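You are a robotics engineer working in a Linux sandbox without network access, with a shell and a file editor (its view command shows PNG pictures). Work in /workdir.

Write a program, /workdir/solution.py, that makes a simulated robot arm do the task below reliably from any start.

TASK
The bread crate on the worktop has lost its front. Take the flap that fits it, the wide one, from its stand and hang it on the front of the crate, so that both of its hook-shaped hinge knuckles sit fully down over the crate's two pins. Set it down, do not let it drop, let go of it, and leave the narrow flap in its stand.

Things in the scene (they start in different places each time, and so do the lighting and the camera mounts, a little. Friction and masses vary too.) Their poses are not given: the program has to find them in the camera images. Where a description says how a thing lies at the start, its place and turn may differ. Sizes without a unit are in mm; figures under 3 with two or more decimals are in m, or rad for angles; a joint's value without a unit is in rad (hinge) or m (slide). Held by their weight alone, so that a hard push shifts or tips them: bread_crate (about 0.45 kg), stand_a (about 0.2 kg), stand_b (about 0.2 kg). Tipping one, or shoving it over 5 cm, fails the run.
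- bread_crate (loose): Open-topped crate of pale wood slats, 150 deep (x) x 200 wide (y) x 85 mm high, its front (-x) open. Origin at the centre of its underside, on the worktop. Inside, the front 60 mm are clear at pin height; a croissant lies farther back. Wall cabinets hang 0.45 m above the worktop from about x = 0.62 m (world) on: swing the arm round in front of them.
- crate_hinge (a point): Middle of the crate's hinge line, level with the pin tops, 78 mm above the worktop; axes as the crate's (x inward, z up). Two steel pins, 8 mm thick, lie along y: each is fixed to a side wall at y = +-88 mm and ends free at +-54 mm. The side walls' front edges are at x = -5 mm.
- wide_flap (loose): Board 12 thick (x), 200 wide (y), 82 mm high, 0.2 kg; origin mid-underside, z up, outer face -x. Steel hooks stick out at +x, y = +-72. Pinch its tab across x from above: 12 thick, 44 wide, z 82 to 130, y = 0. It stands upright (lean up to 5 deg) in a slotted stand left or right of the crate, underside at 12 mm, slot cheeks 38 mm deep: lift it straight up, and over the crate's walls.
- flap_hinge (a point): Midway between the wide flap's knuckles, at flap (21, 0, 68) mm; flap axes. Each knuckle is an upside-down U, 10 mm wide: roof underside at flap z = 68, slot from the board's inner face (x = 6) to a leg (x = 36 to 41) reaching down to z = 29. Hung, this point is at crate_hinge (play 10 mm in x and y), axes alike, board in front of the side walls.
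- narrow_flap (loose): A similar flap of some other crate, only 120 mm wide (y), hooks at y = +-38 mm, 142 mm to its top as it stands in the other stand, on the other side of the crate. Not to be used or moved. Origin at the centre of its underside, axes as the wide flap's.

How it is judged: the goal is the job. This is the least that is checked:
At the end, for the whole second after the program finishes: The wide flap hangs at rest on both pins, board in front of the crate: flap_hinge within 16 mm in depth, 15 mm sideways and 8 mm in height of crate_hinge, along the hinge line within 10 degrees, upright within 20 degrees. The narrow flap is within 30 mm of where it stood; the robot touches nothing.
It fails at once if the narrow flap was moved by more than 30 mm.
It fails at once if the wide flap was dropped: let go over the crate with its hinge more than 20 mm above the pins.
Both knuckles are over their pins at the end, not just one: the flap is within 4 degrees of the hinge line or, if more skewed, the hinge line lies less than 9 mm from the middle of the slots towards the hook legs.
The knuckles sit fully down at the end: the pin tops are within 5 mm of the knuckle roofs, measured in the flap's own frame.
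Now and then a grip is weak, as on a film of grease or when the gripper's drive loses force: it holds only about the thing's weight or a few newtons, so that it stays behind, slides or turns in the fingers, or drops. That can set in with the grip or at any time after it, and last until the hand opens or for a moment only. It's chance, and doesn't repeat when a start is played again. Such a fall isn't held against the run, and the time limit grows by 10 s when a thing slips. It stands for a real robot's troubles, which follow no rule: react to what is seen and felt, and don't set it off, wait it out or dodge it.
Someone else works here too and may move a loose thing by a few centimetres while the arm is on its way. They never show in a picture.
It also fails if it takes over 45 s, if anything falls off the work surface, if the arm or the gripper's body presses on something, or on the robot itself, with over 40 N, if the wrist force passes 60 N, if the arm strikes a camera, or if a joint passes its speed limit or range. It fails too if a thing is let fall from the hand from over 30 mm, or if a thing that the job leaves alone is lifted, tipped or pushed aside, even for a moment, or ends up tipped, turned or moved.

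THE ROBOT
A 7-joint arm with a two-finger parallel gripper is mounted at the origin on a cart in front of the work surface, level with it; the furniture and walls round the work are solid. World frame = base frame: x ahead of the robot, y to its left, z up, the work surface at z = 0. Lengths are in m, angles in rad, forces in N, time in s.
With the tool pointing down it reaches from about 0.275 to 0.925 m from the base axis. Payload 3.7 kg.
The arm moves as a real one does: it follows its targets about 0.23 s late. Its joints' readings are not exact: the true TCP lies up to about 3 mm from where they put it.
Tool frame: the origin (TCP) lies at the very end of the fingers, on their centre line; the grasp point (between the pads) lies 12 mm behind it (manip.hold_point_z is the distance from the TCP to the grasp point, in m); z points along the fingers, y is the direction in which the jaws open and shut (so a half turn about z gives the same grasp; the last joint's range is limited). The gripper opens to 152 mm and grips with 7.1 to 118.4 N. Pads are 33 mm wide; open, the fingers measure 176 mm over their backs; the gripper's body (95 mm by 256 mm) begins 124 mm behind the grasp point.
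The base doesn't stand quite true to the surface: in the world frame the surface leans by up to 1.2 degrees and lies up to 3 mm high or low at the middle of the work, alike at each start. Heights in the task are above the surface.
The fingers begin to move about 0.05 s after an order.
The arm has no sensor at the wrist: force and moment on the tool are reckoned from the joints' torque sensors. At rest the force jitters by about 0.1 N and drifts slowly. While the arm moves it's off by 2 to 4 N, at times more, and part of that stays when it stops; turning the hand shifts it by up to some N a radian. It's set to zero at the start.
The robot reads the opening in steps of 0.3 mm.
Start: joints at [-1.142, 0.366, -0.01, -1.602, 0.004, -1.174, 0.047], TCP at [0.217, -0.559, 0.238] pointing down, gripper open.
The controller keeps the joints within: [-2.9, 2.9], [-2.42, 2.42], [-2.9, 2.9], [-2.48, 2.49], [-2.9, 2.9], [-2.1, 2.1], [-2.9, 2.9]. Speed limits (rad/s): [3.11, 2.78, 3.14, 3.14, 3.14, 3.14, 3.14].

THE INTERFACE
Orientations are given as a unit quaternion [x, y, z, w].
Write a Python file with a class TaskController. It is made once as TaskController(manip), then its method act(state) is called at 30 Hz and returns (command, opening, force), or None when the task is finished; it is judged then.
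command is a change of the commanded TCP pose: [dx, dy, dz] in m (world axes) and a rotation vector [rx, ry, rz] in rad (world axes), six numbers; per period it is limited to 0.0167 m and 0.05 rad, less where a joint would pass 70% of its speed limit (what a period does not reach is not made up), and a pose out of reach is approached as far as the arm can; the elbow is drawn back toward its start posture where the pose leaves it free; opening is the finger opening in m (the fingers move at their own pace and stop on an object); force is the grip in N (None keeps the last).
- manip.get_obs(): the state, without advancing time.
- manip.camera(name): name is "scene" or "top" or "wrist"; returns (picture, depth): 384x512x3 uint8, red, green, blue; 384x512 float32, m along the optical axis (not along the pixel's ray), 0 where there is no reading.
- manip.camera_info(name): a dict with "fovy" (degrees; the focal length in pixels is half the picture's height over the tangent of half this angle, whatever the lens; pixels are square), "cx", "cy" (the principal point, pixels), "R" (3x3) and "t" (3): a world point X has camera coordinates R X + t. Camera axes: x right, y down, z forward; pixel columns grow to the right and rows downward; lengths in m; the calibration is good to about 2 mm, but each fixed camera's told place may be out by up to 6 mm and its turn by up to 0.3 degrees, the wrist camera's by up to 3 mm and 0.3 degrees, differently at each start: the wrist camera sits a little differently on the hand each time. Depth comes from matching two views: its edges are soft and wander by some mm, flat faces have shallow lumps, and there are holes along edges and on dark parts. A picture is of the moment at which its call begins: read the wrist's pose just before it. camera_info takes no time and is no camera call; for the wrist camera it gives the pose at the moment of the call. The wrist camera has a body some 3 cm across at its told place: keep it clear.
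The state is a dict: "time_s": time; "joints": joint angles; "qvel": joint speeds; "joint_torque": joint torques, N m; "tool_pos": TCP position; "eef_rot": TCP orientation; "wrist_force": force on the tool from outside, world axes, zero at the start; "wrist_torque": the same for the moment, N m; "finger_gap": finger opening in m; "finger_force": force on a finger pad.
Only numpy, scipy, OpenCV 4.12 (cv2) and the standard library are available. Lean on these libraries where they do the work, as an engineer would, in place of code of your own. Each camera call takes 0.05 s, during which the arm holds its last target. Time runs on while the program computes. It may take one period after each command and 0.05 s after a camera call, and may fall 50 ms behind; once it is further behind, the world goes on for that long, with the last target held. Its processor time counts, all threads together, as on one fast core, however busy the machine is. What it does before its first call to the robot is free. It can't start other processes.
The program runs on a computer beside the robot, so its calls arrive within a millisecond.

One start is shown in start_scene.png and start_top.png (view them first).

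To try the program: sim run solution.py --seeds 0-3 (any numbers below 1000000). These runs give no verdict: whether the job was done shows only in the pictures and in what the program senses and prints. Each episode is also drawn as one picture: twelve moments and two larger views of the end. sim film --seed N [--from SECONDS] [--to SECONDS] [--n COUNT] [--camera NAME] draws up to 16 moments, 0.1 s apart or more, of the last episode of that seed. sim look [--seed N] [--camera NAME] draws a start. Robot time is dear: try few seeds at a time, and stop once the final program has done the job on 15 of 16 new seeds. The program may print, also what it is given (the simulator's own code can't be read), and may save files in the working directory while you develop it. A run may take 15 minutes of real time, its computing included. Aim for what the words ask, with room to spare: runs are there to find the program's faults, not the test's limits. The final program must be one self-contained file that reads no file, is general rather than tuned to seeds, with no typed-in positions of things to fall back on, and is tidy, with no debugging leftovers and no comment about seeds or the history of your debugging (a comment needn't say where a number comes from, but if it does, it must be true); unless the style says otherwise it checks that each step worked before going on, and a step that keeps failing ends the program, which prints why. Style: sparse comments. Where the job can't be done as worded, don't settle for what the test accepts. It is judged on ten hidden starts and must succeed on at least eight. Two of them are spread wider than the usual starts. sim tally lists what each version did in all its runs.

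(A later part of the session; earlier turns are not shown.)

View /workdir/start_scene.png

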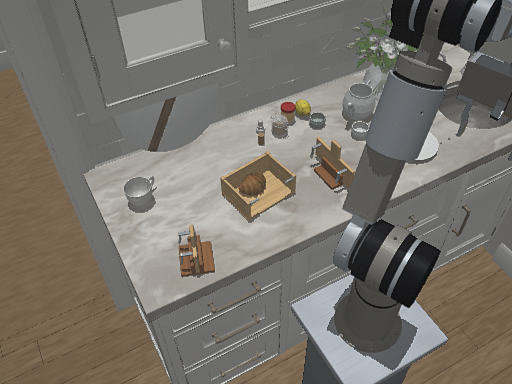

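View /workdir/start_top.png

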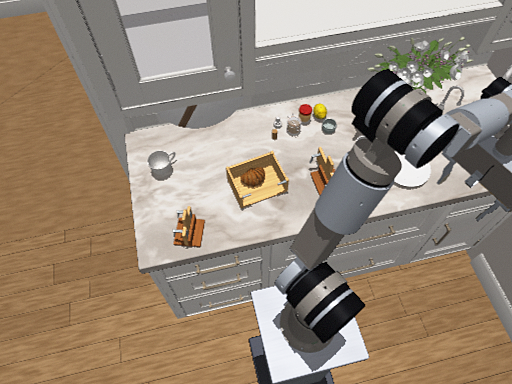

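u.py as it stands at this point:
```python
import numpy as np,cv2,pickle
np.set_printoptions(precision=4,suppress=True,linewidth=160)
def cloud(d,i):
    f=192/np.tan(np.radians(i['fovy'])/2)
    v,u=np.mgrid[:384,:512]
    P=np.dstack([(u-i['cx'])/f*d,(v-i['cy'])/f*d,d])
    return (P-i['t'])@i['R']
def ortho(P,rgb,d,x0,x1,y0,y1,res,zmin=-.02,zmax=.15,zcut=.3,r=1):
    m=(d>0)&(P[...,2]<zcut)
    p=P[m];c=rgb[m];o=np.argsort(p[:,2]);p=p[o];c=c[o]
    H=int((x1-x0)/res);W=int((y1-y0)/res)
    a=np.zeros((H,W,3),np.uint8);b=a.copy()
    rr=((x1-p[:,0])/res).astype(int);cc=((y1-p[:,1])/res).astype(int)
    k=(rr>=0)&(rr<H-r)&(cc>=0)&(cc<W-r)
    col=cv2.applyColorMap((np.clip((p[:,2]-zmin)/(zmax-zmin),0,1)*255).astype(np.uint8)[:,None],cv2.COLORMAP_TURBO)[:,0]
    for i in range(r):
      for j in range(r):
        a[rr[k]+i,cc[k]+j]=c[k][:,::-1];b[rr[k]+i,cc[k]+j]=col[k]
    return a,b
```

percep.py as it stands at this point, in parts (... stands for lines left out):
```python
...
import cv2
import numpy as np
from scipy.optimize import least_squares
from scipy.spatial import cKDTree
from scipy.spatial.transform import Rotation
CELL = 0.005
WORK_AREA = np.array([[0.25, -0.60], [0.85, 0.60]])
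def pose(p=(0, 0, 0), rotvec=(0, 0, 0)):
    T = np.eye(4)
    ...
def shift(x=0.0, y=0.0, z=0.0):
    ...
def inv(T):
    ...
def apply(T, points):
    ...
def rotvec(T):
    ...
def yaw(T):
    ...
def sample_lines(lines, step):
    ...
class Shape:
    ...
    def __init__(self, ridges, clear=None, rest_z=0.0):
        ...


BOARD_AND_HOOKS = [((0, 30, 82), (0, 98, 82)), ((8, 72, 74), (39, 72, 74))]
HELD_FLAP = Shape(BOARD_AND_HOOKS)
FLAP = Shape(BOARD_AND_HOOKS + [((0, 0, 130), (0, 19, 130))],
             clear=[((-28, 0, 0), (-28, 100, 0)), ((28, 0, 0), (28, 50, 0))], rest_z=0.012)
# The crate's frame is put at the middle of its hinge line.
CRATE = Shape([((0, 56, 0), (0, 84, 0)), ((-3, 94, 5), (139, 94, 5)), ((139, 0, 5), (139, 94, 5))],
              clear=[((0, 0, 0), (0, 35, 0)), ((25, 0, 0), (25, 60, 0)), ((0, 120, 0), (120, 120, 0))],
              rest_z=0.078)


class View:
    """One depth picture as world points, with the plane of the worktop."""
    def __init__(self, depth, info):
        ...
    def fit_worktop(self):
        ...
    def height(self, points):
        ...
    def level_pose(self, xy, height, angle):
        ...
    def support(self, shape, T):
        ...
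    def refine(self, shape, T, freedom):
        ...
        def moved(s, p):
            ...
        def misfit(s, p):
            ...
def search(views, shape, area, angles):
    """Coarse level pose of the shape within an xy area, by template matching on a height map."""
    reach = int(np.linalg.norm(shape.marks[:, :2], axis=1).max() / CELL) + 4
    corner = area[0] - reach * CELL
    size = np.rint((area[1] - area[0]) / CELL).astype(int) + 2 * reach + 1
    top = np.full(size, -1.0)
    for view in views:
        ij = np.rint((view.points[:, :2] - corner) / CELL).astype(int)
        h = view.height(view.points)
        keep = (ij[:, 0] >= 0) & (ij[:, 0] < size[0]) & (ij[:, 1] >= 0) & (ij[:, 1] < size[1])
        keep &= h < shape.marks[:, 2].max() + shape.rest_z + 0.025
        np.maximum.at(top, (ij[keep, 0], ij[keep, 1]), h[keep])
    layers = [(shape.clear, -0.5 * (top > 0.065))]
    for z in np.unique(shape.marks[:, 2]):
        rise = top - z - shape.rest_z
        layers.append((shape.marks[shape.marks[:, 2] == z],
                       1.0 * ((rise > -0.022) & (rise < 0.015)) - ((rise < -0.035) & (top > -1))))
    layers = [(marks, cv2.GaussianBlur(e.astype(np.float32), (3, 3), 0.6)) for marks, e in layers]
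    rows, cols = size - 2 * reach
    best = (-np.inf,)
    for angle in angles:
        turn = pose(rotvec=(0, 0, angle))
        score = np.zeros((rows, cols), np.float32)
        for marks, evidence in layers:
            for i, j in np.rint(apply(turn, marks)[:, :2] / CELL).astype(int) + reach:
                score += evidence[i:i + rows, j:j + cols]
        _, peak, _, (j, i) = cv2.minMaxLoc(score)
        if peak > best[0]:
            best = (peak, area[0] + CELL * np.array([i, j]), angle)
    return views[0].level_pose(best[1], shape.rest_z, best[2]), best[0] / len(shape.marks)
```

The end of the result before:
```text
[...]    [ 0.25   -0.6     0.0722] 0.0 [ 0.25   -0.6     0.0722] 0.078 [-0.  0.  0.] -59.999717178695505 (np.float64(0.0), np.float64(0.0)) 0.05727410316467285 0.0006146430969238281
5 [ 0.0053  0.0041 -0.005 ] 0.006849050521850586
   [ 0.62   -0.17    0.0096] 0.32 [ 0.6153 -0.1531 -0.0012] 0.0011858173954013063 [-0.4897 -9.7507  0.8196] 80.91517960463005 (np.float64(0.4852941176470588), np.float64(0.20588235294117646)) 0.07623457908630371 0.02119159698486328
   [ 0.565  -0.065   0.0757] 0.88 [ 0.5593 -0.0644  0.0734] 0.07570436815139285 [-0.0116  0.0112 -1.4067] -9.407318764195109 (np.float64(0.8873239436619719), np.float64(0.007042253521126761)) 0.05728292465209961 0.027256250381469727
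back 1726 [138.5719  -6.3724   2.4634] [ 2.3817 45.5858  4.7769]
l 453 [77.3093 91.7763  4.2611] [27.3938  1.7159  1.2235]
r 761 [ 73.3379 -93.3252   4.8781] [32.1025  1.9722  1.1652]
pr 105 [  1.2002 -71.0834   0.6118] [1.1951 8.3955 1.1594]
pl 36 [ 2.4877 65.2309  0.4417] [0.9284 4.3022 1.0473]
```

```bash
cd /workdir; sed -i 's/((-3, 94, 5), (139, 94, 5)), ((139, 0, 5), (139, 94, 5))/((-3, 93, 4), (138, 93, 4)), ((138, 0, 4), (138, 93, 4))/; s/(rise > -0.022)/(rise > -0.027)/; s/(rise < -0.035)/(rise < -0.040)/' percep.py
cat > ctrl.py <<'E'


DT = 1 / 30
FLAP_HINGE = shift(0.021, 0, 0.068)
GRIP_Z = 0.085          # fingertips at the foot of the tab, flap frame
GRIP_FORCE = 60.0
OPEN_GAP = 0.11
CARRY_HEIGHT = 0.095    # flap underside, clear of the crate's walls
HOVER = 0.051           # hinge above the pins: the hook legs clear them by 12 mm
FREE_X = 0.465          # with the TCP beyond this, the hand may be under the wall cabinets,
LOW_Z = 0.183           # and the TCP has to stay below this
STANDING = np.array([0.01, 0.01, 0.01, 0.03, 0.05, 0.1])
LEVEL = np.array([0.01, 0.01, 0.01, 0.0005, 0.0005, 0.1])
PINCHED = np.array([0.005, 0.01, 0.01, 0.1, 0.0005, 0.003])


class Retry(Exception):
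    """A step did not work; the job starts over from what the cameras see."""


class GiveUp(Exception):
    """The job cannot go on."""


def hand_down(p, angle):
    return pose(p, (0, 0, angle)) @ pose(rotvec=(np.pi, 0, 0))


def mismatch(A, B):
    D = inv(A) @ B
    return np.linalg.norm(D[:3, 3]), np.linalg.norm(rotvec(D))


class TaskController:
    def __init__(self, manip):
        self.manip = manip
        self.state = None
        self.target = None
        self.opening = OPEN_GAP
        self.plane = None
        self.crate = None
        self.flap = None
        self.grip = None
        self.steps = self.run()

    def act(self, state):
        self.state = state
        command = next(self.steps, None)
        return None if command is None else (command, self.opening, GRIP_FORCE)

    def say(self, text):
        print(f"{self.state['time_s']:5.1f} s: {text}")

    # Motion

    def tool(self):
        return pose(self.state["tool_pos"], Rotation.from_quat(self.state["eef_rot"]).as_rotvec())

    def step_to(self, T):
        command = np.r_[T[:3, 3] - self.target[:3, 3], rotvec(T @ inv(self.target))]
        self.target = T
        return command

    def wait(self, seconds):
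        for _ in range(round(seconds / DT)):
            yield np.zeros(6)

    def settle(self):
        yield from self.wait(0.3)
        for _ in range(15):
            distance, angle = mismatch(self.target, self.tool())
            if distance < 0.002 and angle < 0.008:
                return
            yield np.zeros(6)

    def move(self, goal, speed=0.25, push_limit=20.0):
        """Straight move; stops where it is and returns False if the hand meets resistance."""
        start, force = self.target, self.state["wrist_force"].copy()
        way, turn = goal[:3, 3] - start[:3, 3], rotvec(goal @ inv(start))
        seconds = max(np.linalg.norm(way) / speed, np.linalg.norm(turn) / 0.85,
                      2.2 * np.sqrt(np.linalg.norm(way)), 0.2)
        for u in np.linspace(0, 1, int(seconds / DT) + 2)[1:]:
            if np.linalg.norm(self.state["wrist_force"] - force) > push_limit:
                yield from self.halt()
                return False
            s = u * u * (3 - 2 * u)
            T = pose(rotvec=s * turn) @ start
            T[:3, 3] = start[:3, 3] + s * way
            yield self.step_to(T)
        return True

    def halt(self):
        """Take the target back to where the hand is."""
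        goal, start = self.tool(), self.target
        way = goal[:3, 3] - start[:3, 3]
        count = int(np.linalg.norm(way) / 0.012) + 1
        for k in range(count):
            yield self.step_to(shift(*(way * (k + 1) / count)) @ start)

    def travel(self, goal, speed=0.25):
        """Free move that keeps the hand low wherever it is under the wall cabinets."""
        route = [goal]
        for low, high in ((self.target, goal), (goal, self.target)):
            if low[0, 3] > FREE_X + 0.005 and high[2, 3] > max(LOW_Z, low[2, 3]) + 0.005:
                route.insert(0, shift(FREE_X - low[0, 3]) @ low)
        for T in route:
            if not (yield from self.move(T, speed)):
                raise Retry("the hand ran into something")
        yield from self.settle()

    def rise_to(self, z):
        if self.target[2, 3] < z:
            yield from self.move(shift(z=z - self.target[2, 3]) @ self.target)

    # Seeing

    def look(self, camera="wrist"):
        self.state = self.manip.get_obs()
        info = self.manip.camera_info(camera)
        view = View(self.manip.camera(camera)[1], info)
        plane = view.fit_worktop()
        if plane is not None and np.hypot(*plane[:2]) < 0.04:
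            self.plane = plane
        if self.plane is None:
            raise GiveUp("the worktop is not in view")
        view.plane = self.plane
        return view

    def locate(self, view, shape, freedom, least_support, near=None):
        if near is None:
            area, angles = WORK_AREA, np.radians(np.arange(-180, 180, 5))
        else:
            area = near[:2, 3] + [[-0.08], [0.08]]
            angles = yaw(near) + np.radians(np.arange(-28, 29, 4))
        T = view.refine(shape, search([view], shape, area, angles)[0], freedom)
        confirmed, refuted = view.support(shape, T)
        return T if confirmed > least_support and refuted < 0.15 * confirmed else None

    def find_crate(self):
        views = [self.look("scene"), self.look("top")]
        self.crate, score = search(views, CRATE, WORK_AREA, np.radians(np.arange(-60, 61, 4)))
        if score < 0.1:
            raise GiveUp("the crate is not to be seen")

    def find_flap(self):
        """Look down on either side of the crate, the nearer side first."""
        sides = sorted(self.crate[1, 3] + np.array([-0.28, 0.28]),
                       key=lambda y: abs(y - self.target[1, 3]))
        for y in sides:
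            yield from self.travel(hand_down((0.42, y, 0.27), 0) @ pose(rotvec=(0, 0.1, 0)), 0.3)
            self.flap = self.locate(self.look(), FLAP, STANDING, 0.6)
            if self.flap is not None:
                return
        raise Retry("the wide flap is not to be seen")

    def measure_grip(self, view):
        """The flap's pose in the tool frame, or None if it is no longer between the fingers."""
        tool = self.tool()
        for slide in (0, 0.012, 0.024, 0.036):
            T = view.refine(HELD_FLAP, tool @ self.grip @ shift(z=-slide), PINCHED)
            confirmed, refuted = view.support(HELD_FLAP, T)
            if confirmed > 0.35 and refuted < 0.15 * confirmed:
                return inv(tool) @ T
        return None

    # The job

    def grasp_pose(self, view):
        """Upright over the middle of the slot, so that the fingers straighten a leaning flap."""
        foot = apply(self.flap, np.array([0, 0, 0.019]))
        upright = view.level_pose(foot[:2], view.height(foot) - 0.019, yaw(self.flap))
        outward = -np.pi / 2 if np.sin(yaw(self.flap)) > 0 else np.pi / 2
        self.grip = inv(hand_down((0, 0, GRIP_Z), outward))
        return upright @ inv(self.grip)

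    def aim_at_flap(self):
        view = self.look()
        flap = self.locate(view, FLAP, STANDING, 0.45, near=self.flap)
        if flap is None:
            self.flap = None
            raise Retry("the flap is not where it was")
        self.flap = flap
        return self.grasp_pose(view)

    def pick(self):
        grasp = self.grasp_pose(self.look())
        for lift, tolerance in ((0.08, 0.015), (0.0, 0.004)):
            for _ in range(4):
                yield from self.travel(grasp @ shift(z=-lift), 0.25 if lift else 0.12)
                before, grasp = grasp, self.aim_at_flap()
                distance, angle = mismatch(before, grasp)
                if distance < tolerance and angle < 10 * tolerance:
                    break
            else:
                raise Retry("the flap does not stay put")
        self.opening = 0.0
        yield from self.move(grasp)
        for _ in range(60):
            if self.state["finger_gap"] < 0.018:
                break
            yield np.zeros(6)
        yield from self.wait(0.25)
        if not 0.008 < self.state["finger_gap"] < 0.016:
            raise Retry("the fingers missed the tab")
        self.grip = self.held()

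        yield from self.travel(shift(z=0.022) @ grasp)
        grip = self.measure_grip(self.look())
        if grip is None or mismatch(grip, self.grip)[0] > 0.004:
            yield from self.move(grasp, push_limit=8)
            raise Retry("the flap did not come up with the hand")
        yield from self.travel(shift(z=0.18 - grasp[2, 3]) @ grasp)
        self.grip = self.held()

    def held(self):
        grip = self.measure_grip(self.look())
        if grip is None:
            raise Retry("the flap is out of the fingers")
        return grip

    def hang_pose(self, height):
        return self.crate @ shift(z=height) @ inv(FLAP_HINGE) @ inv(self.grip)

    def stand_off(self, T):
        back = max(T[0, 3] - FREE_X, 0) / self.crate[0, 0]
        return shift(*(-back * self.crate[:3, 0])) @ T

    def update(self):
        view = self.look()
        grip = self.measure_grip(view)
        if grip is None:
            raise Retry("the flap is out of the fingers")
        self.grip = grip
        crate = self.locate(view, CRATE, LEVEL, 0.3, near=self.crate)
        if crate is None:
            raise Retry("crate lost")
        self.crate = crate

    def hang(self):
        yield from self.travel(self.stand_off(self.hang_pose(CARRY_HEIGHT - 0.010)))
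        self.update()
        yield from self.travel(self.stand_off(self.hang_pose(HOVER)))
        self.update()
        for _ in range(4):
            yield from self.travel(self.hang_pose(HOVER), 0.15)
            self.update()
            distance, angle = mismatch(self.target, self.hang_pose(HOVER))
            if distance < 0.005 and angle < 0.025:
                break
        yield from self.move(self.hang_pose(HOVER))
        if not (yield from self.move(self.hang_pose(0.005), 0.07, push_limit=8)):
            raise GiveUp("blocked")
        yield from self.settle()
        yield from self.move(self.hang_pose(-0.003), 0.01, push_limit=4)
        yield from self.wait(0.3)
        self.grip = self.held()
        self.say(f"seat {(inv(self.crate) @ self.tool() @ self.grip @ FLAP_HINGE)[:3, 3] * 1e3}")

    def let_go(self):
        self.opening = OPEN_GAP
        for _ in range(45):
            if self.state["finger_gap"] > 0.06:
                break
            yield np.zeros(6)
        yield from self.rise_to(0.175)
        yield from self.settle()

    def check(self):
        view = self.look()
        self.crate = self.locate(view, CRATE, LEVEL, 0.3, near=self.crate)
        self.flap = self.locate(view, FLAP, STANDING, 0.45, near=self.crate @ inv(FLAP_HINGE))
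        D = inv(self.crate) @ self.flap @ FLAP_HINGE
        self.say(f"end {D[:3, 3] * 1e3} {np.degrees(rotvec(D))}")

    def run(self):
        self.target = self.tool()
        try:
            self.find_crate()
            for _ in range(4):
                try:
                    if self.flap is None:
                        yield from self.find_flap()
                    yield from self.pick()
                    yield from self.hang()
                    yield from self.let_go()
                    self.check()
                    return
                except Retry as why:
                    self.say(why)
                    yield from self.let_go()
        except GiveUp as why:
            self.say(f"giving up: {why}")
E
cat > dbg.py <<'E'


import pickle
np.set_printoptions(precision=2, suppress=True, linewidth=170)
_Base = TaskController
class TaskController(_Base):
    def __init__(s, m):
        super().__init__(m); s.log=[]; s.pics=[]
        s.name='d/r_%d.pkl'%(abs(m.camera_info('top')['t'][0])*1e7); print(s.name)
        cam=m.camera
        class M:
            get_obs=staticmethod(m.get_obs); camera_info=staticmethod(m.camera_info)
            def camera(_,c):
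                st=m.get_obs();i=m.camera_info(c);r=cam(c);s.pics.append((c,r,i,st));return r
        s.manip=M()
    def act(s, st):
        r=super().act(st)
        s.log.append((st,s.target.copy(),s.opening))
        if r is None or (st['time_s']>43 and not hasattr(s,'sv')):
            s.sv=1;pickle.dump((s.log,s.pics),open(s.name,'wb'))
        return r
    def locate(s,view,shape,*a,**k):
        T=super().locate(view,shape,*a,**k)
        n='crate' if shape is CRATE else 'flap'
        if T is None: s.say(n+' none')
        else: s.say(f"{n} {T[:3,3]*1e3} h={view.height(T[:3,3])*1e3:.1f} ypr={Rotation.from_matrix(T[:3,:3]).as_euler('ZYX',degrees=True)} sup={np.array(view.support(shape,T))}")
        return T
    def measure_grip(s,view):
        g=super().measure_grip(view)
        if g is None: s.say('grip none')
        else:
            D=hand_down((0,0,GRIP_Z),-np.pi/2)@g
            s.say(f"grip {D[:3,3]*1e3} {np.degrees(rotvec(D))} sup={np.array(view.support(HELD_FLAP,s.tool()@g))} gap={s.state['finger_gap']*1e3:.1f} ff={s.state['finger_force']:.1f}")
        return g
E
cat percep.py ctrl.py > solution.py; cat solution.py dbg.py > dev.py; sim run dev.py --seeds 4-5
```

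```text
seed 4: stopped at 3.88 s: the arm or the gripper's body pressed on something with over 40 N (arm wrist1 on uppers_c18) (3.88 s, 0.07 s of it while the program computed)
  peaks (forces smoothed over 0.04 s; joint_speed as a share of its limit): {'wrist_N': 2.46, 'joint_speed': 0.31}
  printed:
    d/r_1907832.pkl
      1.8 s: flap [ 546.83 -273.71    6.27] h=11.1 ypr=[69.93 -0.23  0.06] sup=[0.97 0.  ]
      3.8 s: flap [ 547.32 -270.1     7.16] h=11.3 ypr=[69.57 -0.99  0.1 ] sup=[0.85 0.  ]
seed 5: ran (17.96 s, 0.17 s of it while the program computed)
  peaks (forces smoothed over 0.04 s; joint_speed as a share of its limit): {'wrist_N': 27.91, 'joint_speed': 0.36}
  printed:
    d/r_1830023.pkl
      1.8 s: flap none
      4.3 s: flap [456.28 169.85  12.04] h=11.0 ypr=[54.76  0.08 -0.17] sup=[0.96 0.01]
      5.8 s: flap [454.06 168.94  11.74] h=11.3 ypr=[54.53  0.15 -0.06] sup=[0.69 0.01]
      7.1 s: flap [454.33 171.16  11.76] h=11.3 ypr=[53.74 -0.57 -0.19] sup=[0.54 0.  ]
      7.9 s: grip [-0.37 -1.35  0.33] [-0.32 -0.   -0.06] sup=[0.5 0. ] gap=11.7 ff=59.9
      8.6 s: grip [-0.45 -1.43  0.46] [-0.23 -0.   -0.11] sup=[0.5 0. ] gap=11.7 ff=59.9
      9.5 s: grip [-0.3  -1.45  0.47] [-0.18 -0.   -0.09] sup=[0.5 0. ] gap=11.7 ff=59.9
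     11.3 s: grip [-0.23 -1.2   0.65] [-0.01  0.   -0.14] sup=[0.5 0. ] gap=11.7 ff=59.9
     11.3 s: crate [471.7  -38.73  75.92] h=76.9 ypr=[-5.63 -0.13  0.22] sup=[0.62 0.  ]
     12.2 s: grip [-0.28 -1.27  0.59] [-0.2   0.   -0.18] sup=[0.5 0. ] gap=11.7 ff=59.9
     12.2 s: crate [471.49 -39.07  75.98] h=76.9 ypr=[-5.15 -0.12  0.28] sup=[0.57 0.01]
     12.8 s: grip [-0.29 -1.56  0.41] [-0.32  0.   -0.25] sup=[0.5 0. ] gap=11.7 ff=59.9
     12.8 s: crate [471.51 -39.05  75.9 ] h=76.9 ypr=[-5.06 -0.12  0.26] sup=[0.58 0.  ]
     15.1 s: grip [-0.01 -2.3   0.47] [-0.55  0.   -0.28] sup=[0.5 0. ] gap=11.7 ff=59.9
     15.1 s: seat [ 0.53 -0.47 -0.34]
     16.6 s: crate [471.81 -39.22  76.17] h=77.2 ypr=[-5.55 -0.11  0.23] sup=[0.63 0.  ]
     16.6 s: flap [464.5  -40.28   1.69] h=2.7 ypr=[ -5.99 -17.68   0.34] sup=[0.9 0. ]
     16.6 s: end [-7.83 -2.17 -3.29] [  0.05 -17.57  -0.35]
seed 4 drawn, picture: /workdir/pics/film_17_4.png
seed 5 drawn, picture: /workdir/pics/film_17_5.png
2 run
```

View /workdir/pics/film_17_5.png

View /workdir/pics/film_17_4.png

```bash
cd /workdir; cat > lg.py <<'E'
from u import *
import sys
log,pics=pickle.load(open(sys.argv[1],'rb'))
np.set_printoptions(precision=1)
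for st,T,o in log[::int(sys.argv[4]) if len(sys.argv)>4 else 1]:
    if float(sys.argv[2])<st['time_s']<float(sys.argv[3]): print('%.2f'%st['time_s'],st['tool_pos']*1e3,(T[:3,3]-st['tool_pos'])*1e3,st['wrist_force'],'%.1f %.1f'%(st['finger_gap']*1e3,st['finger_force']))
E
python3 lg.py d/r_1830023.pkl 6.9 16.2 3;python3 lg.py d/r_1830023.pkl 14.4 15.4
```

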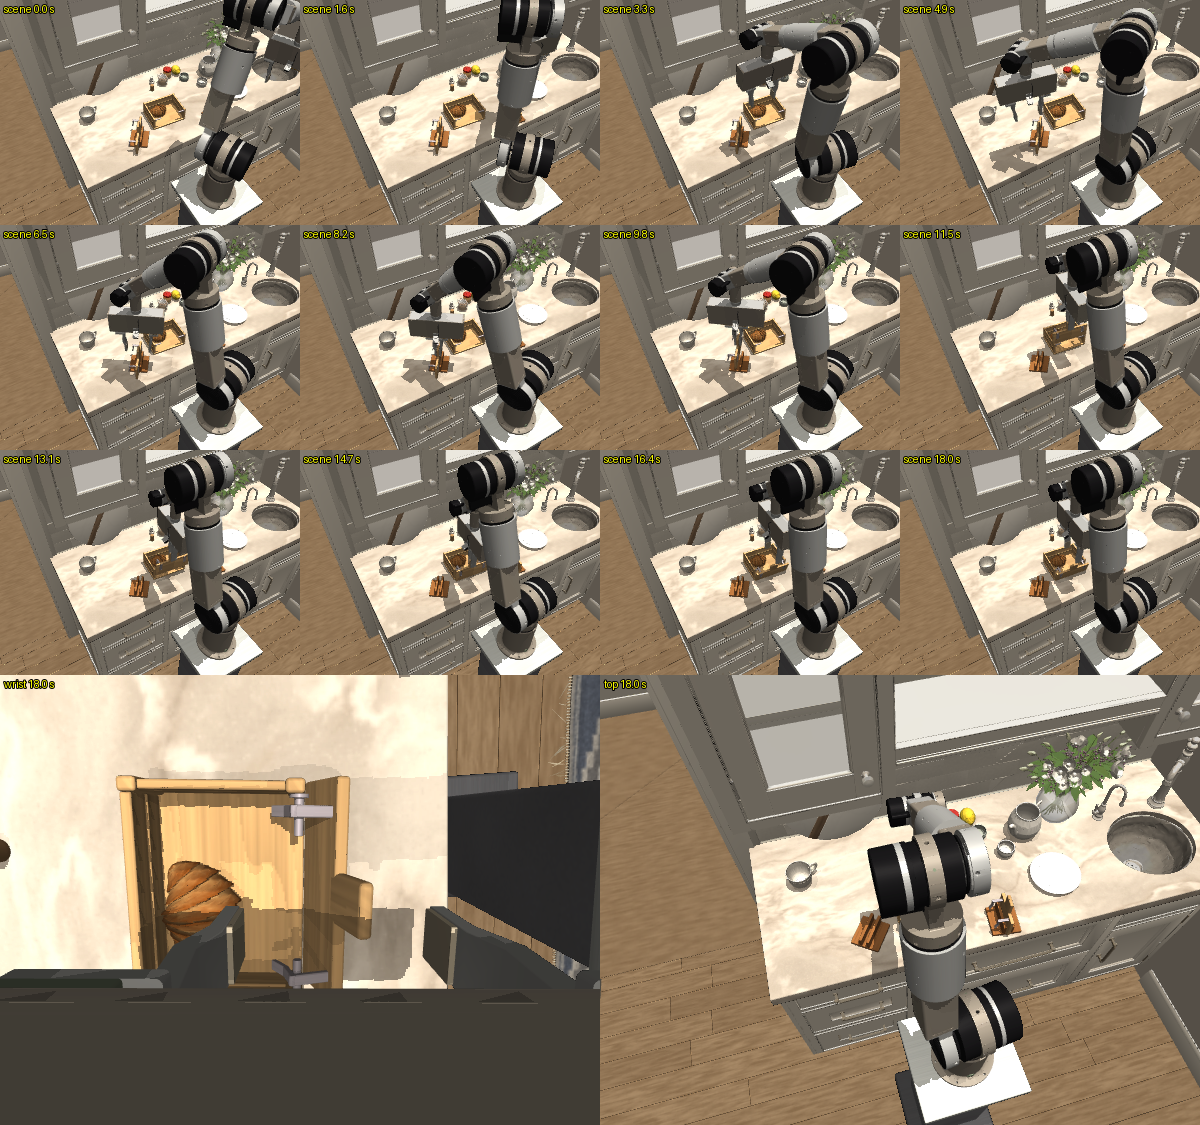

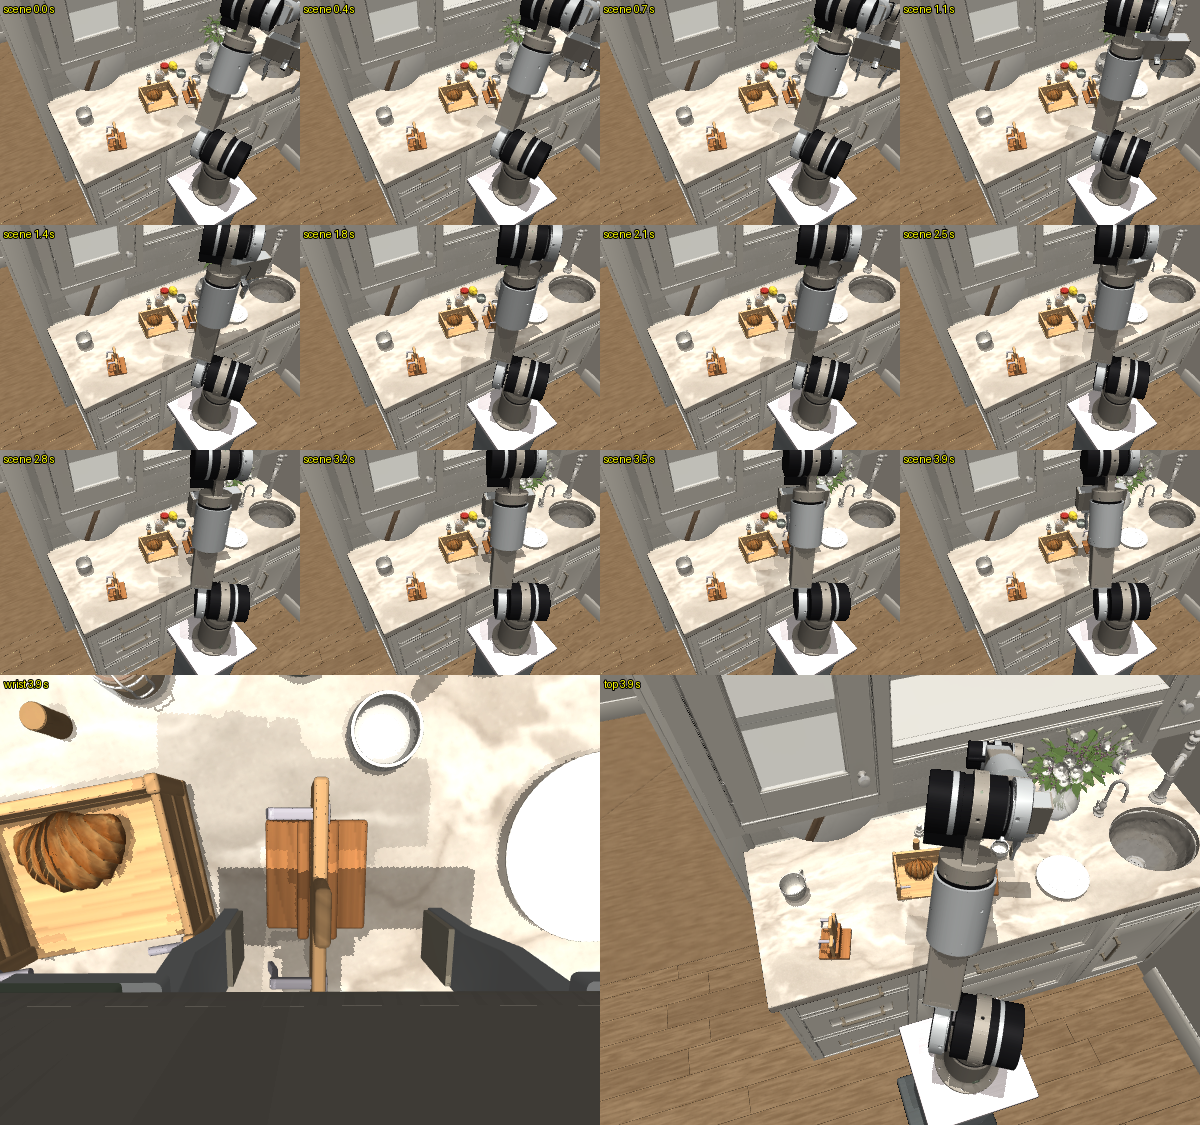

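```text
6.92 [454.4 168.   99.1] [-0.7  0.7 -2.4] [-0.7 -2.1 -0.4] 109.9 0.0
7.03 [454.3 168.   98.6] [-0.7  0.8 -1.9] [-1.  -1.5 -1. ] 109.9 0.0
7.17 [453.3 167.7  97.7] [ 0.4  1.8 -1. ] [-0.9 -2.9 -0.8] 109.3 0.0
7.28 [452.5 167.6  97.1] [ 1.2  3.  -0.4] [-1.4 -3.9 -0.4] 92.6 0.0
7.38 [451.5 167.7  96.6] [2.3 3.  0.2] [-0.7 -3.  -1.3] 70.6 0.0
7.47 [450.4 167.9  95.9] [3.3 2.8 0.8] [-1.2 -1.8 -0.6] 48.3 0.0
7.58 [450.4 168.4  95.8] [3.3 2.4 1. ] [-0.7 -2.1 -1.1] 25.8 0.0
7.67 [452.  169.3  96.4] [1.7 1.4 0.3] [ 0.2 -2.6 -4.6] 11.7 59.9
7.78 [452.9 169.7  96.8] [ 0.9  1.  -0. ] [-1.4 -2.4 -2.9] 11.7 59.9
7.88 [453.5 170.   97. ] [ 0.3  0.8 -0.3] [-1.6 -2.7 -3.6] 11.7 59.9
8.03 [454.  170.2  97.3] [-0.3  0.5  4.2] [-1.5 -2.2 -3.1] 11.7 59.9
8.12 [454.6 170.5  97.7] [-0.9  0.2 13.3] [-2.9 -1.1 -3.3] 11.7 59.9
8.22 [454.  170.4  99.1] [-0.3  0.4 19. ] [-1.  -2.3 -2.7] 11.7 59.9
8.32 [452.8 169.8 103.5] [ 1.   1.  15.3] [-0.1 -1.6 -2.3] 11.7 59.9
8.43 [453.5 170.  110.7] [0.3 0.7 8. ] [-0.1 -1.9 -1.8] 11.7 59.9
8.53 [454.2 170.4 115.9] [-0.4  0.4  2.8] [ 0.8 -1.9 -1. ] 11.7 59.9
8.68 [453.9 170.3 118.5] [-0.2  0.5  2.6] [ 0.5 -1.5 -1.6] 11.7 59.9
8.78 [453.7 170.1 119. ] [ 0.1  0.6 12.5] [-0.3 -1.7 -2. ] 11.7 59.9
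8.88 [453.2 170.  121.5] [ 0.5  0.8 25.2] [ 0.4 -2.7 -3.2] 11.7 59.9
8.97 [453.1 169.9 128.8] [ 0.6  0.9 33.7] [ 0.4 -2.6 -3.2] 11.7 59.9
9.07 [453.6 170.1 141.1] [ 0.1  0.7 33.9] [ 1.4 -0.8 -3.1] 11.7 59.9
9.18 [454.3 170.3 155.3] [-0.5  0.4 24.7] [ 0.4 -2.5 -1. ] 11.7 59.9
9.28 [454.7 170.5 167.9] [-1.   0.2 12.1] [-0.1 -2.   0.6] 11.7 59.9
9.38 [454.7 170.6 175.5] [-1.   0.2  4.5] [-1.5 -3.  -0.7] 11.7 59.9
9.47 [454.2 170.4 178.5] [-0.5  0.4  1.5] [-0.6 -2.2 -1.6] 11.7 59.9
9.62 [453.7 170.1 179.7] [ 0.2 -2.9  0.4] [-0.2 -2.2 -1.3] 11.7 59.9
9.72 [453.6 169.8 180. ] [  0.5 -12.3   0.3] [ 0.1 -1.1 -1.7] 11.7 59.9
9.82 [453.8 167.5 180.1] [  0.7 -24.7   0.4] [-0.2  0.6 -3. ] 11.7 59.9
9.93 [454.6 162.3 181.2] [  0.4 -38.1  -0.3] [ 1.6 -1.2 -2.6] 11.7 59.9
10.03 [456.3 153.  183. ] [ -0.7 -50.2  -1.7] [ 0.6 -0.1 -2.1] 11.7 59.9
10.12 [458.8 138.4 184.7] [ -2.6 -58.5  -3. ] [-0.4 -1.1 -2.5] 11.7 59.9
10.22 [460.2 119.5 185.6] [ -3.4 -62.9  -3.4] [ 0.9  0.2 -3. ] 11.7 59.9
10.32 [461.   98.  185.9] [ -3.6 -63.8  -3.3] [ 0.7 -0.2 -2.2] 11.7 59.9
10.43 [462.1  75.4 186.6] [ -4.2 -61.9  -3.6] [-0.2  1.9 -2.6] 11.7 59.9
10.53 [462.6  52.8 187.6] [ -4.2 -56.7  -4.2] [ 0.1 -2.  -3. ] 11.7 59.9
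10.62 [462.2  31.3 188.5] [ -3.5 -48.4  -4.9] [ 1.2 -0.7 -2.6] 11.7 59.9
10.72 [460.9  12.3 189. ] [ -1.9 -37.1  -5.2] [ 3.1 -3.3 -1.3] 11.7 59.9
10.82 [459.4  -3.2 188.8] [ -0.4 -23.3  -5. ] [ 1.8  0.5 -0.6] 11.7 59.9
10.93 [459.7 -13.8 188.8] [ -0.7 -12.6  -5. ] [ 1.6 -1.  -2.1] 11.7 59.9
11.03 [459.7 -20.1 187.9] [-0.7 -6.4 -4.1] [ 2.6 -0.9 -1.5] 11.7 59.9
11.12 [459.1 -24.8 186.6] [-0.1 -1.7 -2.8] [ 2.6 -0.8 -4.2] 11.7 59.9
11.22 [459.1 -27.4 185.9] [-0.1  1.  -2.1] [ 3.8 -2.1 -2.5] 11.7 59.9
11.32 [459.6 -26.8 185.5] [-0.7  0.2 -2.3] [ 4.3 -1.3 -3. ] 11.7 59.9
11.47 [460.5 -25.3 184.9] [-3.1 -2.9 -9.2] [ 3.   0.5 -2.5] 11.7 59.9
11.57 [460.9 -26.3 184.8] [ -5.9  -4.8 -21.3] [ 3.8  0.2 -1.6] 11.7 59.9
11.68 [460.2 -27.7 180.7] [ -7.7  -6.2 -29.4] [ 3.3 -0.9 -0.4] 11.7 59.9
11.78 [457.6 -30.1 170.7] [ -6.5  -5.5 -26.9] [ 0.6 -1.7 -2.3] 11.7 59.9
11.88 [454.3 -32.9 159.2] [ -3.4  -2.8 -15.9] [ 2.2 -2.2 -1.6] 11.7 59.9
11.97 [452.  -35.1 150.6] [-1.  -0.7 -7.4] [ 2.1 -0.2 -0.1] 11.7 59.9
12.07 [451.2 -35.9 146.5] [-0.2  0.1 -3.3] [ 2.6 -1.1 -3.3] 11.7 59.9
12.18 [451.2 -35.9 145. ] [-0.3  0.1 -1.8] [ 2.9 -1.3 -3. ] 11.7 59.9
12.32 [451.1 -36.  144. ] [-0.3 -0.2 -0.7] [ 1.8 -1.7 -2.5] 11.7 59.9
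12.43 [450.9 -36.1 143.5] [-0.1 -0.4 -0.2] [ 2.4 -1.4 -2.6] 11.7 59.9
12.53 [450.7 -36.5 143.1] [ 0.1 -0.   0.3] [ 1.7 -1.3 -2.6] 11.7 59.9
12.62 [450.5 -36.9 142.6] [0.3 0.3 0.8] [ 1.4 -1.9 -0.9] 11.7 59.9
12.72 [450.3 -36.8 142.2] [0.5 0.3 1.2] [ 1.6 -1.7 -1.3] 11.7 59.9
12.88 [450.1 -37.3 141.9] [0.7 0.8 1.5] [ 1.  -0.7 -0.7] 11.7 59.9
12.97 [450.3 -37.2 142.7] [0.5 0.8 0.8] [ 2.2 -0.8 -0.9] 11.7 59.9
13.07 [450.7 -37.1 143.5] [ 0.2  0.6 -1.3] [ 2.  -0.9 -1.6] 11.7 59.9
13.18 [450.8 -37.  143.8] [ 0.1  0.6 -7.6] [ 1.6 -1.8 -2.1] 11.7 59.9
13.28 [451.3 -37.  143. ] [ -0.5   0.7 -15.8] [ 2.5 -2.8 -2.4] 11.7 59.9
13.38 [452.3 -37.2 141.1] [ -1.4   0.9 -24.1] [ 2.3 -1.6 -2.4] 11.7 59.9
13.47 [452.9 -37.8 135.6] [ -2.    1.5 -28.2] [ 2.6 -1.  -1. ] 11.7 59.9
13.57 [452.4 -38.6 125.7] [ -1.5   2.4 -25.4] [ 2.1  0.2 -1.7] 11.7 59.9
13.68 [451.5 -38.2 114.9] [ -0.6   2.  -17.5] [ 1.9 -1.7 -2.3] 11.7 59.9
13.78 [450.8 -37.6 106.3] [ 0.1  1.4 -8.9] [ 4.5 -0.2 -3.3] 11.7 59.9
13.88 [450.6 -37.3 101.4] [ 0.4  1.1 -4. ] [ 2.9 -1.6 -2.1] 11.7 59.9
13.97 [450.8 -37.2  99.6] [ 0.1  0.9 -2.1] [ 2.1 -1.3 -0.1] 11.7 59.9
14.07 [451.1 -37.   99. ] [-0.2  0.8 -1.7] [ 2.4 -1.8 -0.2] 11.7 59.9
14.18 [451.2 -36.8  98.7] [-0.3  0.6 -2.1] [ 2.2 -0.9 -0.5] 11.7 59.9
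14.28 [451.2 -36.6  98.4] [-0.3  0.4 -3. ] [ 2.8 -1.  -0.9] 11.7 59.9
14.38 [451.3 -36.4  98. ] [-0.4  0.2 -4. ] [ 2.3 -0.7 -1.1] 11.7 59.9
14.47 [451.2 -36.3  96.8] [-0.3  0.1 -4.3] [ 2.  -1.6 -1.6] 11.7 59.9
14.57 [451.  -36.2  95.2] [-0.1  0.  -4.1] [ 1.4 -0.4 -2.3] 11.7 59.9
14.68 [450.9 -36.2  93.8] [-0.   0.  -3.7] [ 1.7 -0.6 -2.6] 11.7 59.9
14.78 [451.  -36.2  92.5] [0. 0. 0.] [ 0.3 -1.1  5. ] 11.7 59.9
14.88 [451.1 -36.2  92.2] [-0.1 -0.   0.4] [-3.1  0.3 22.5] 11.7 59.9
14.97 [451.1 -36.2  92.1] [-0.1  0.   0.4] [-4.  -0.4 24.9] 11.7 59.9
15.07 [451.2 -36.2  92.1] [-0.2 -0.   0.5] [-4.6 -0.8 27.5] 11.7 59.9
15.22 [451.3 -36.   91.9] [-0.3 -0.2  0.6] [ 2.  -2.2  2.2] 12.6 0.4
15.32 [451.1 -35.5  91.7] [-0.1 -0.7  0.9] [ 0.9 -0.6  1.4] 29.3 0.0
15.43 [451.  -35.8  91.6] [-0.  -0.4  1. ] [ 1.3 -0.6  0.1] 51.0 0.2
15.53 [451.  -36.3  91.6] [0.  0.1 3.5] [ 1.5 -0.7  0.6] 73.5 0.0
15.62 [451.1 -36.6  91.6] [-0.   0.3 15.1] [ 1.3 -0.4  0.5] 96.1 0.0
15.72 [449.8 -36.8  92.7] [ 1.2  0.6 31.4] [ 3.1 -0.5 -1.6] 108.1 0.0
15.82 [444.5 -36.8  99.5] [ 6.5  0.6 43.9] [ 0.6  0.7 -1.3] 109.9 0.0
15.93 [445.9 -37.1 114.1] [ 5.1  0.9 46.8] [ 2.  -1.  -0.5] 109.9 0.0
16.02 [447.3 -37.5 131.2] [ 3.7  1.3 41.2] [ 2.  -0.3 -0.8] 109.9 0.0
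16.12 [447.8 -38.  147.8] [ 3.2  1.8 27.2] [ 3.2 -2.3 -0.5] 109.9 0.0
14.41 [451.3 -36.4  97.6] [-0.3  0.1 -4.2] [ 2.1 -1.1 -1.3] 11.7 59.9
14.44 [451.3 -36.3  97.2] [-0.4  0.1 -4.3] [ 1.9 -1.1 -2.1] 11.7 59.9
14.47 [451.2 -36.3  96.8] [-0.3  0.1 -4.3] [ 2.  -1.6 -1.6] 11.7 59.9
14.51 [451.1 -36.3  96.2] [-0.2  0.1 -4.3] [ 2.2 -1.1 -1.7] 11.7 59.9
14.54 [451.  -36.3  95.7] [-0.1  0.1 -4.2] [ 1.5 -0.8 -1.5] 11.7 59.9
14.57 [451.  -36.2  95.2] [-0.1  0.  -4.1] [ 1.4 -0.4 -2.3] 11.7 59.9
14.61 [451.  -36.2  94.7] [-0.  0. -4.] [ 2.2  0.3 -2.5] 11.7 59.9
14.64 [451.  -36.3  94.3] [-0.   0.1 -3.9] [ 1.9 -0.1 -2.3] 11.7 59.9
14.68 [450.9 -36.2  93.8] [-0.   0.  -3.7] [ 1.7 -0.6 -2.6] 11.7 59.9
14.71 [451.  -36.2  93.3] [-0.   0.1 -3.5] [ 1.5 -1.8 -2.1] 11.7 59.9
14.74 [450.9 -36.2  92.9] [-0.   0.  -3.3] [ 1.4 -1.1 -1.3] 11.7 59.9
14.78 [451.  -36.2  92.5] [0. 0. 0.] [ 0.3 -1.1  5. ] 11.7 59.9
14.81 [451.  -36.2  92.3] [-0.  -0.   0.2] [-1.7 -0.7 15.3] 11.7 59.9
14.84 [451.  -36.2  92.2] [-0.  -0.   0.4] [-2.9  0.1 21.5] 11.7 59.9
14.88 [451.1 -36.2  92.2] [-0.1 -0.   0.4] [-3.1  0.3 22.5] 11.7 59.9
14.91 [451.  -36.2  92.1] [-0.   0.   0.4] [-3.3  0.1 23.5] 11.7 59.9
14.94 [451.1 -36.2  92.2] [-0.1 -0.   0.4] [-3.8 -0.3 24.1] 11.7 59.9
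14.97 [451.1 -36.2  92.1] [-0.1  0.   0.4] [-4.  -0.4 24.9] 11.7 59.9
15.01 [451.1 -36.2  92.1] [-0.1 -0.   0.4] [-4.5 -0.7 25.8] 11.7 59.9
15.04 [451.1 -36.2  92.1] [-0.1 -0.1  0.5] [-4.5 -0.6 26.7] 11.7 59.9
15.07 [451.2 -36.2  92.1] [-0.2 -0.   0.5] [-4.6 -0.8 27.5] 11.7 59.9
15.11 [451.2 -36.1  92.1] [-0.2 -0.1  0.5] [-5.1 -0.9 27.8] 11.7 59.9
15.19 [451.3 -36.1  92.1] [-0.3 -0.1  0.5] [-5.4 -1.3 29.7] 11.7 59.9
15.22 [451.3 -36.   91.9] [-0.3 -0.2  0.6] [ 2.  -2.2  2.2] 12.6 0.4
15.26 [451.2 -35.9  91.8] [-0.2 -0.4  0.7] [ 1.  -0.6  2.6] 16.7 0.3
15.29 [451.1 -35.6  91.7] [-0.1 -0.6  0.8] [-0.6 -0.3  0.3] 22.6 0.3
15.32 [451.1 -35.5  91.7] [-0.1 -0.7  0.9] [ 0.9 -0.6  1.4] 29.3 0.0
15.36 [451.  -35.4  91.6] [-0.  -0.8  0.9] [ 1.1 -0.7  0.7] 36.3 0.2
15.39 [451.  -35.6  91.6] [-0.  -0.6  0.9] [ 0.9 -0.6 -0.3] 43.7 0.2
```

```bash
cd /workdir; python3 -c "
from u import *
o=pickle.load(open('d/s4.pkl','rb'))
ims=[]
def pr(i,X):
    c=i['R']@np.array(X)+i['t'];f=192/np.tan(np.radians(i['fovy'])/2);return c[:2]/c[2]*f+[i['cx'],i['cy']]
for k in (6,7):
    c,(rgb,d),i,st=o[k];p=st['tool_pos'];print(p,st['joints'])
    u0,v0=(pr(i,p+[0,0,.36])-[70,70]).astype(int)
    im=cv2.resize(rgb[v0:v0+140,u0:u0+140,::-1],None,fx=6,fy=6,interpolation=cv2.INTER_CUBIC)
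    q=lambda X:tuple(((pr(i,X)-[u0,v0]+.5)*6).astype(int).tolist())
    for z in (.26,.3,.35,.4,.45): cv2.circle(im,q(p+[0,0,z]),4,(0,0,255),-1)
    for y in (-.05,.05,.1): cv2.circle(im,q(p+[0,y,.39]),4,(0,255,0),-1)
    for x in (-.05,.05): cv2.circle(im,q(p+[x,0,.39]),4,(255,255,0),-1)
    ims.append(im)
cv2.imwrite('m.png',np.hstack(ims))
# cabinet front
import glob
P=[];C=[]
for f in glob.glob('d/f_*'):
  for c,(rgb,d),i,st in pickle.load(open(f,'rb')):
    Q=cloud(d,i);m=(d>0)&(Q[...,0]>.55)&(Q[...,0]<.68)&(Q[...,2]>.35);P.append(Q[m]);C.append(rgb[m])
P=np.vstack(P);C=np.vstack(C)
Q=np.c_[P[:,2],P[:,1],-P[:,0]]
a,b=ortho(Q,C,np.ones(len(Q)),.35,.85,-.7,.6,.001,zmin=-.66,zmax=-.57,r=2)
for z in (.45,.55,.65): cv2.line(b,(0,int((.85-z)*1e3)),(1300,int((.85-z)*1e3)),(255,255,255))
cv2.line(b,(600,0),(600,500),(255,255,255))
cv2.imwrite('m2.png',np.vstack([a,b]))
for y0,y1 in ((.2,.4),(-.25,0)):
  m=(P[:,1]>y0)&(P[:,1]<y1)&(P[:,2]>.5);print(np.percentile(P[m,0],[1,10,50,90]))
"
```

View /workdir/m.png

View /workdir/m2.png

```text
[0.4609 0.0008 0.2   ] [ 0.255   0.2117 -0.2201 -1.9313  0.0566 -1.0052  1.5827]
Traceback (most recent call last):
  File "<string>", line 10, in <module>
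    im=cv2.resize(rgb[v0:v0+140,u0:u0+140,::-1],None,fx=6,fy=6,interpolation=cv2.INTER_CUBIC)
cv2.error: OpenCV(4.12.0) /io/opencv/modules/imgproc/src/resize.cpp:4208: error: (-215:Assertion failed) !ssize.empty() in function 'resize'
```

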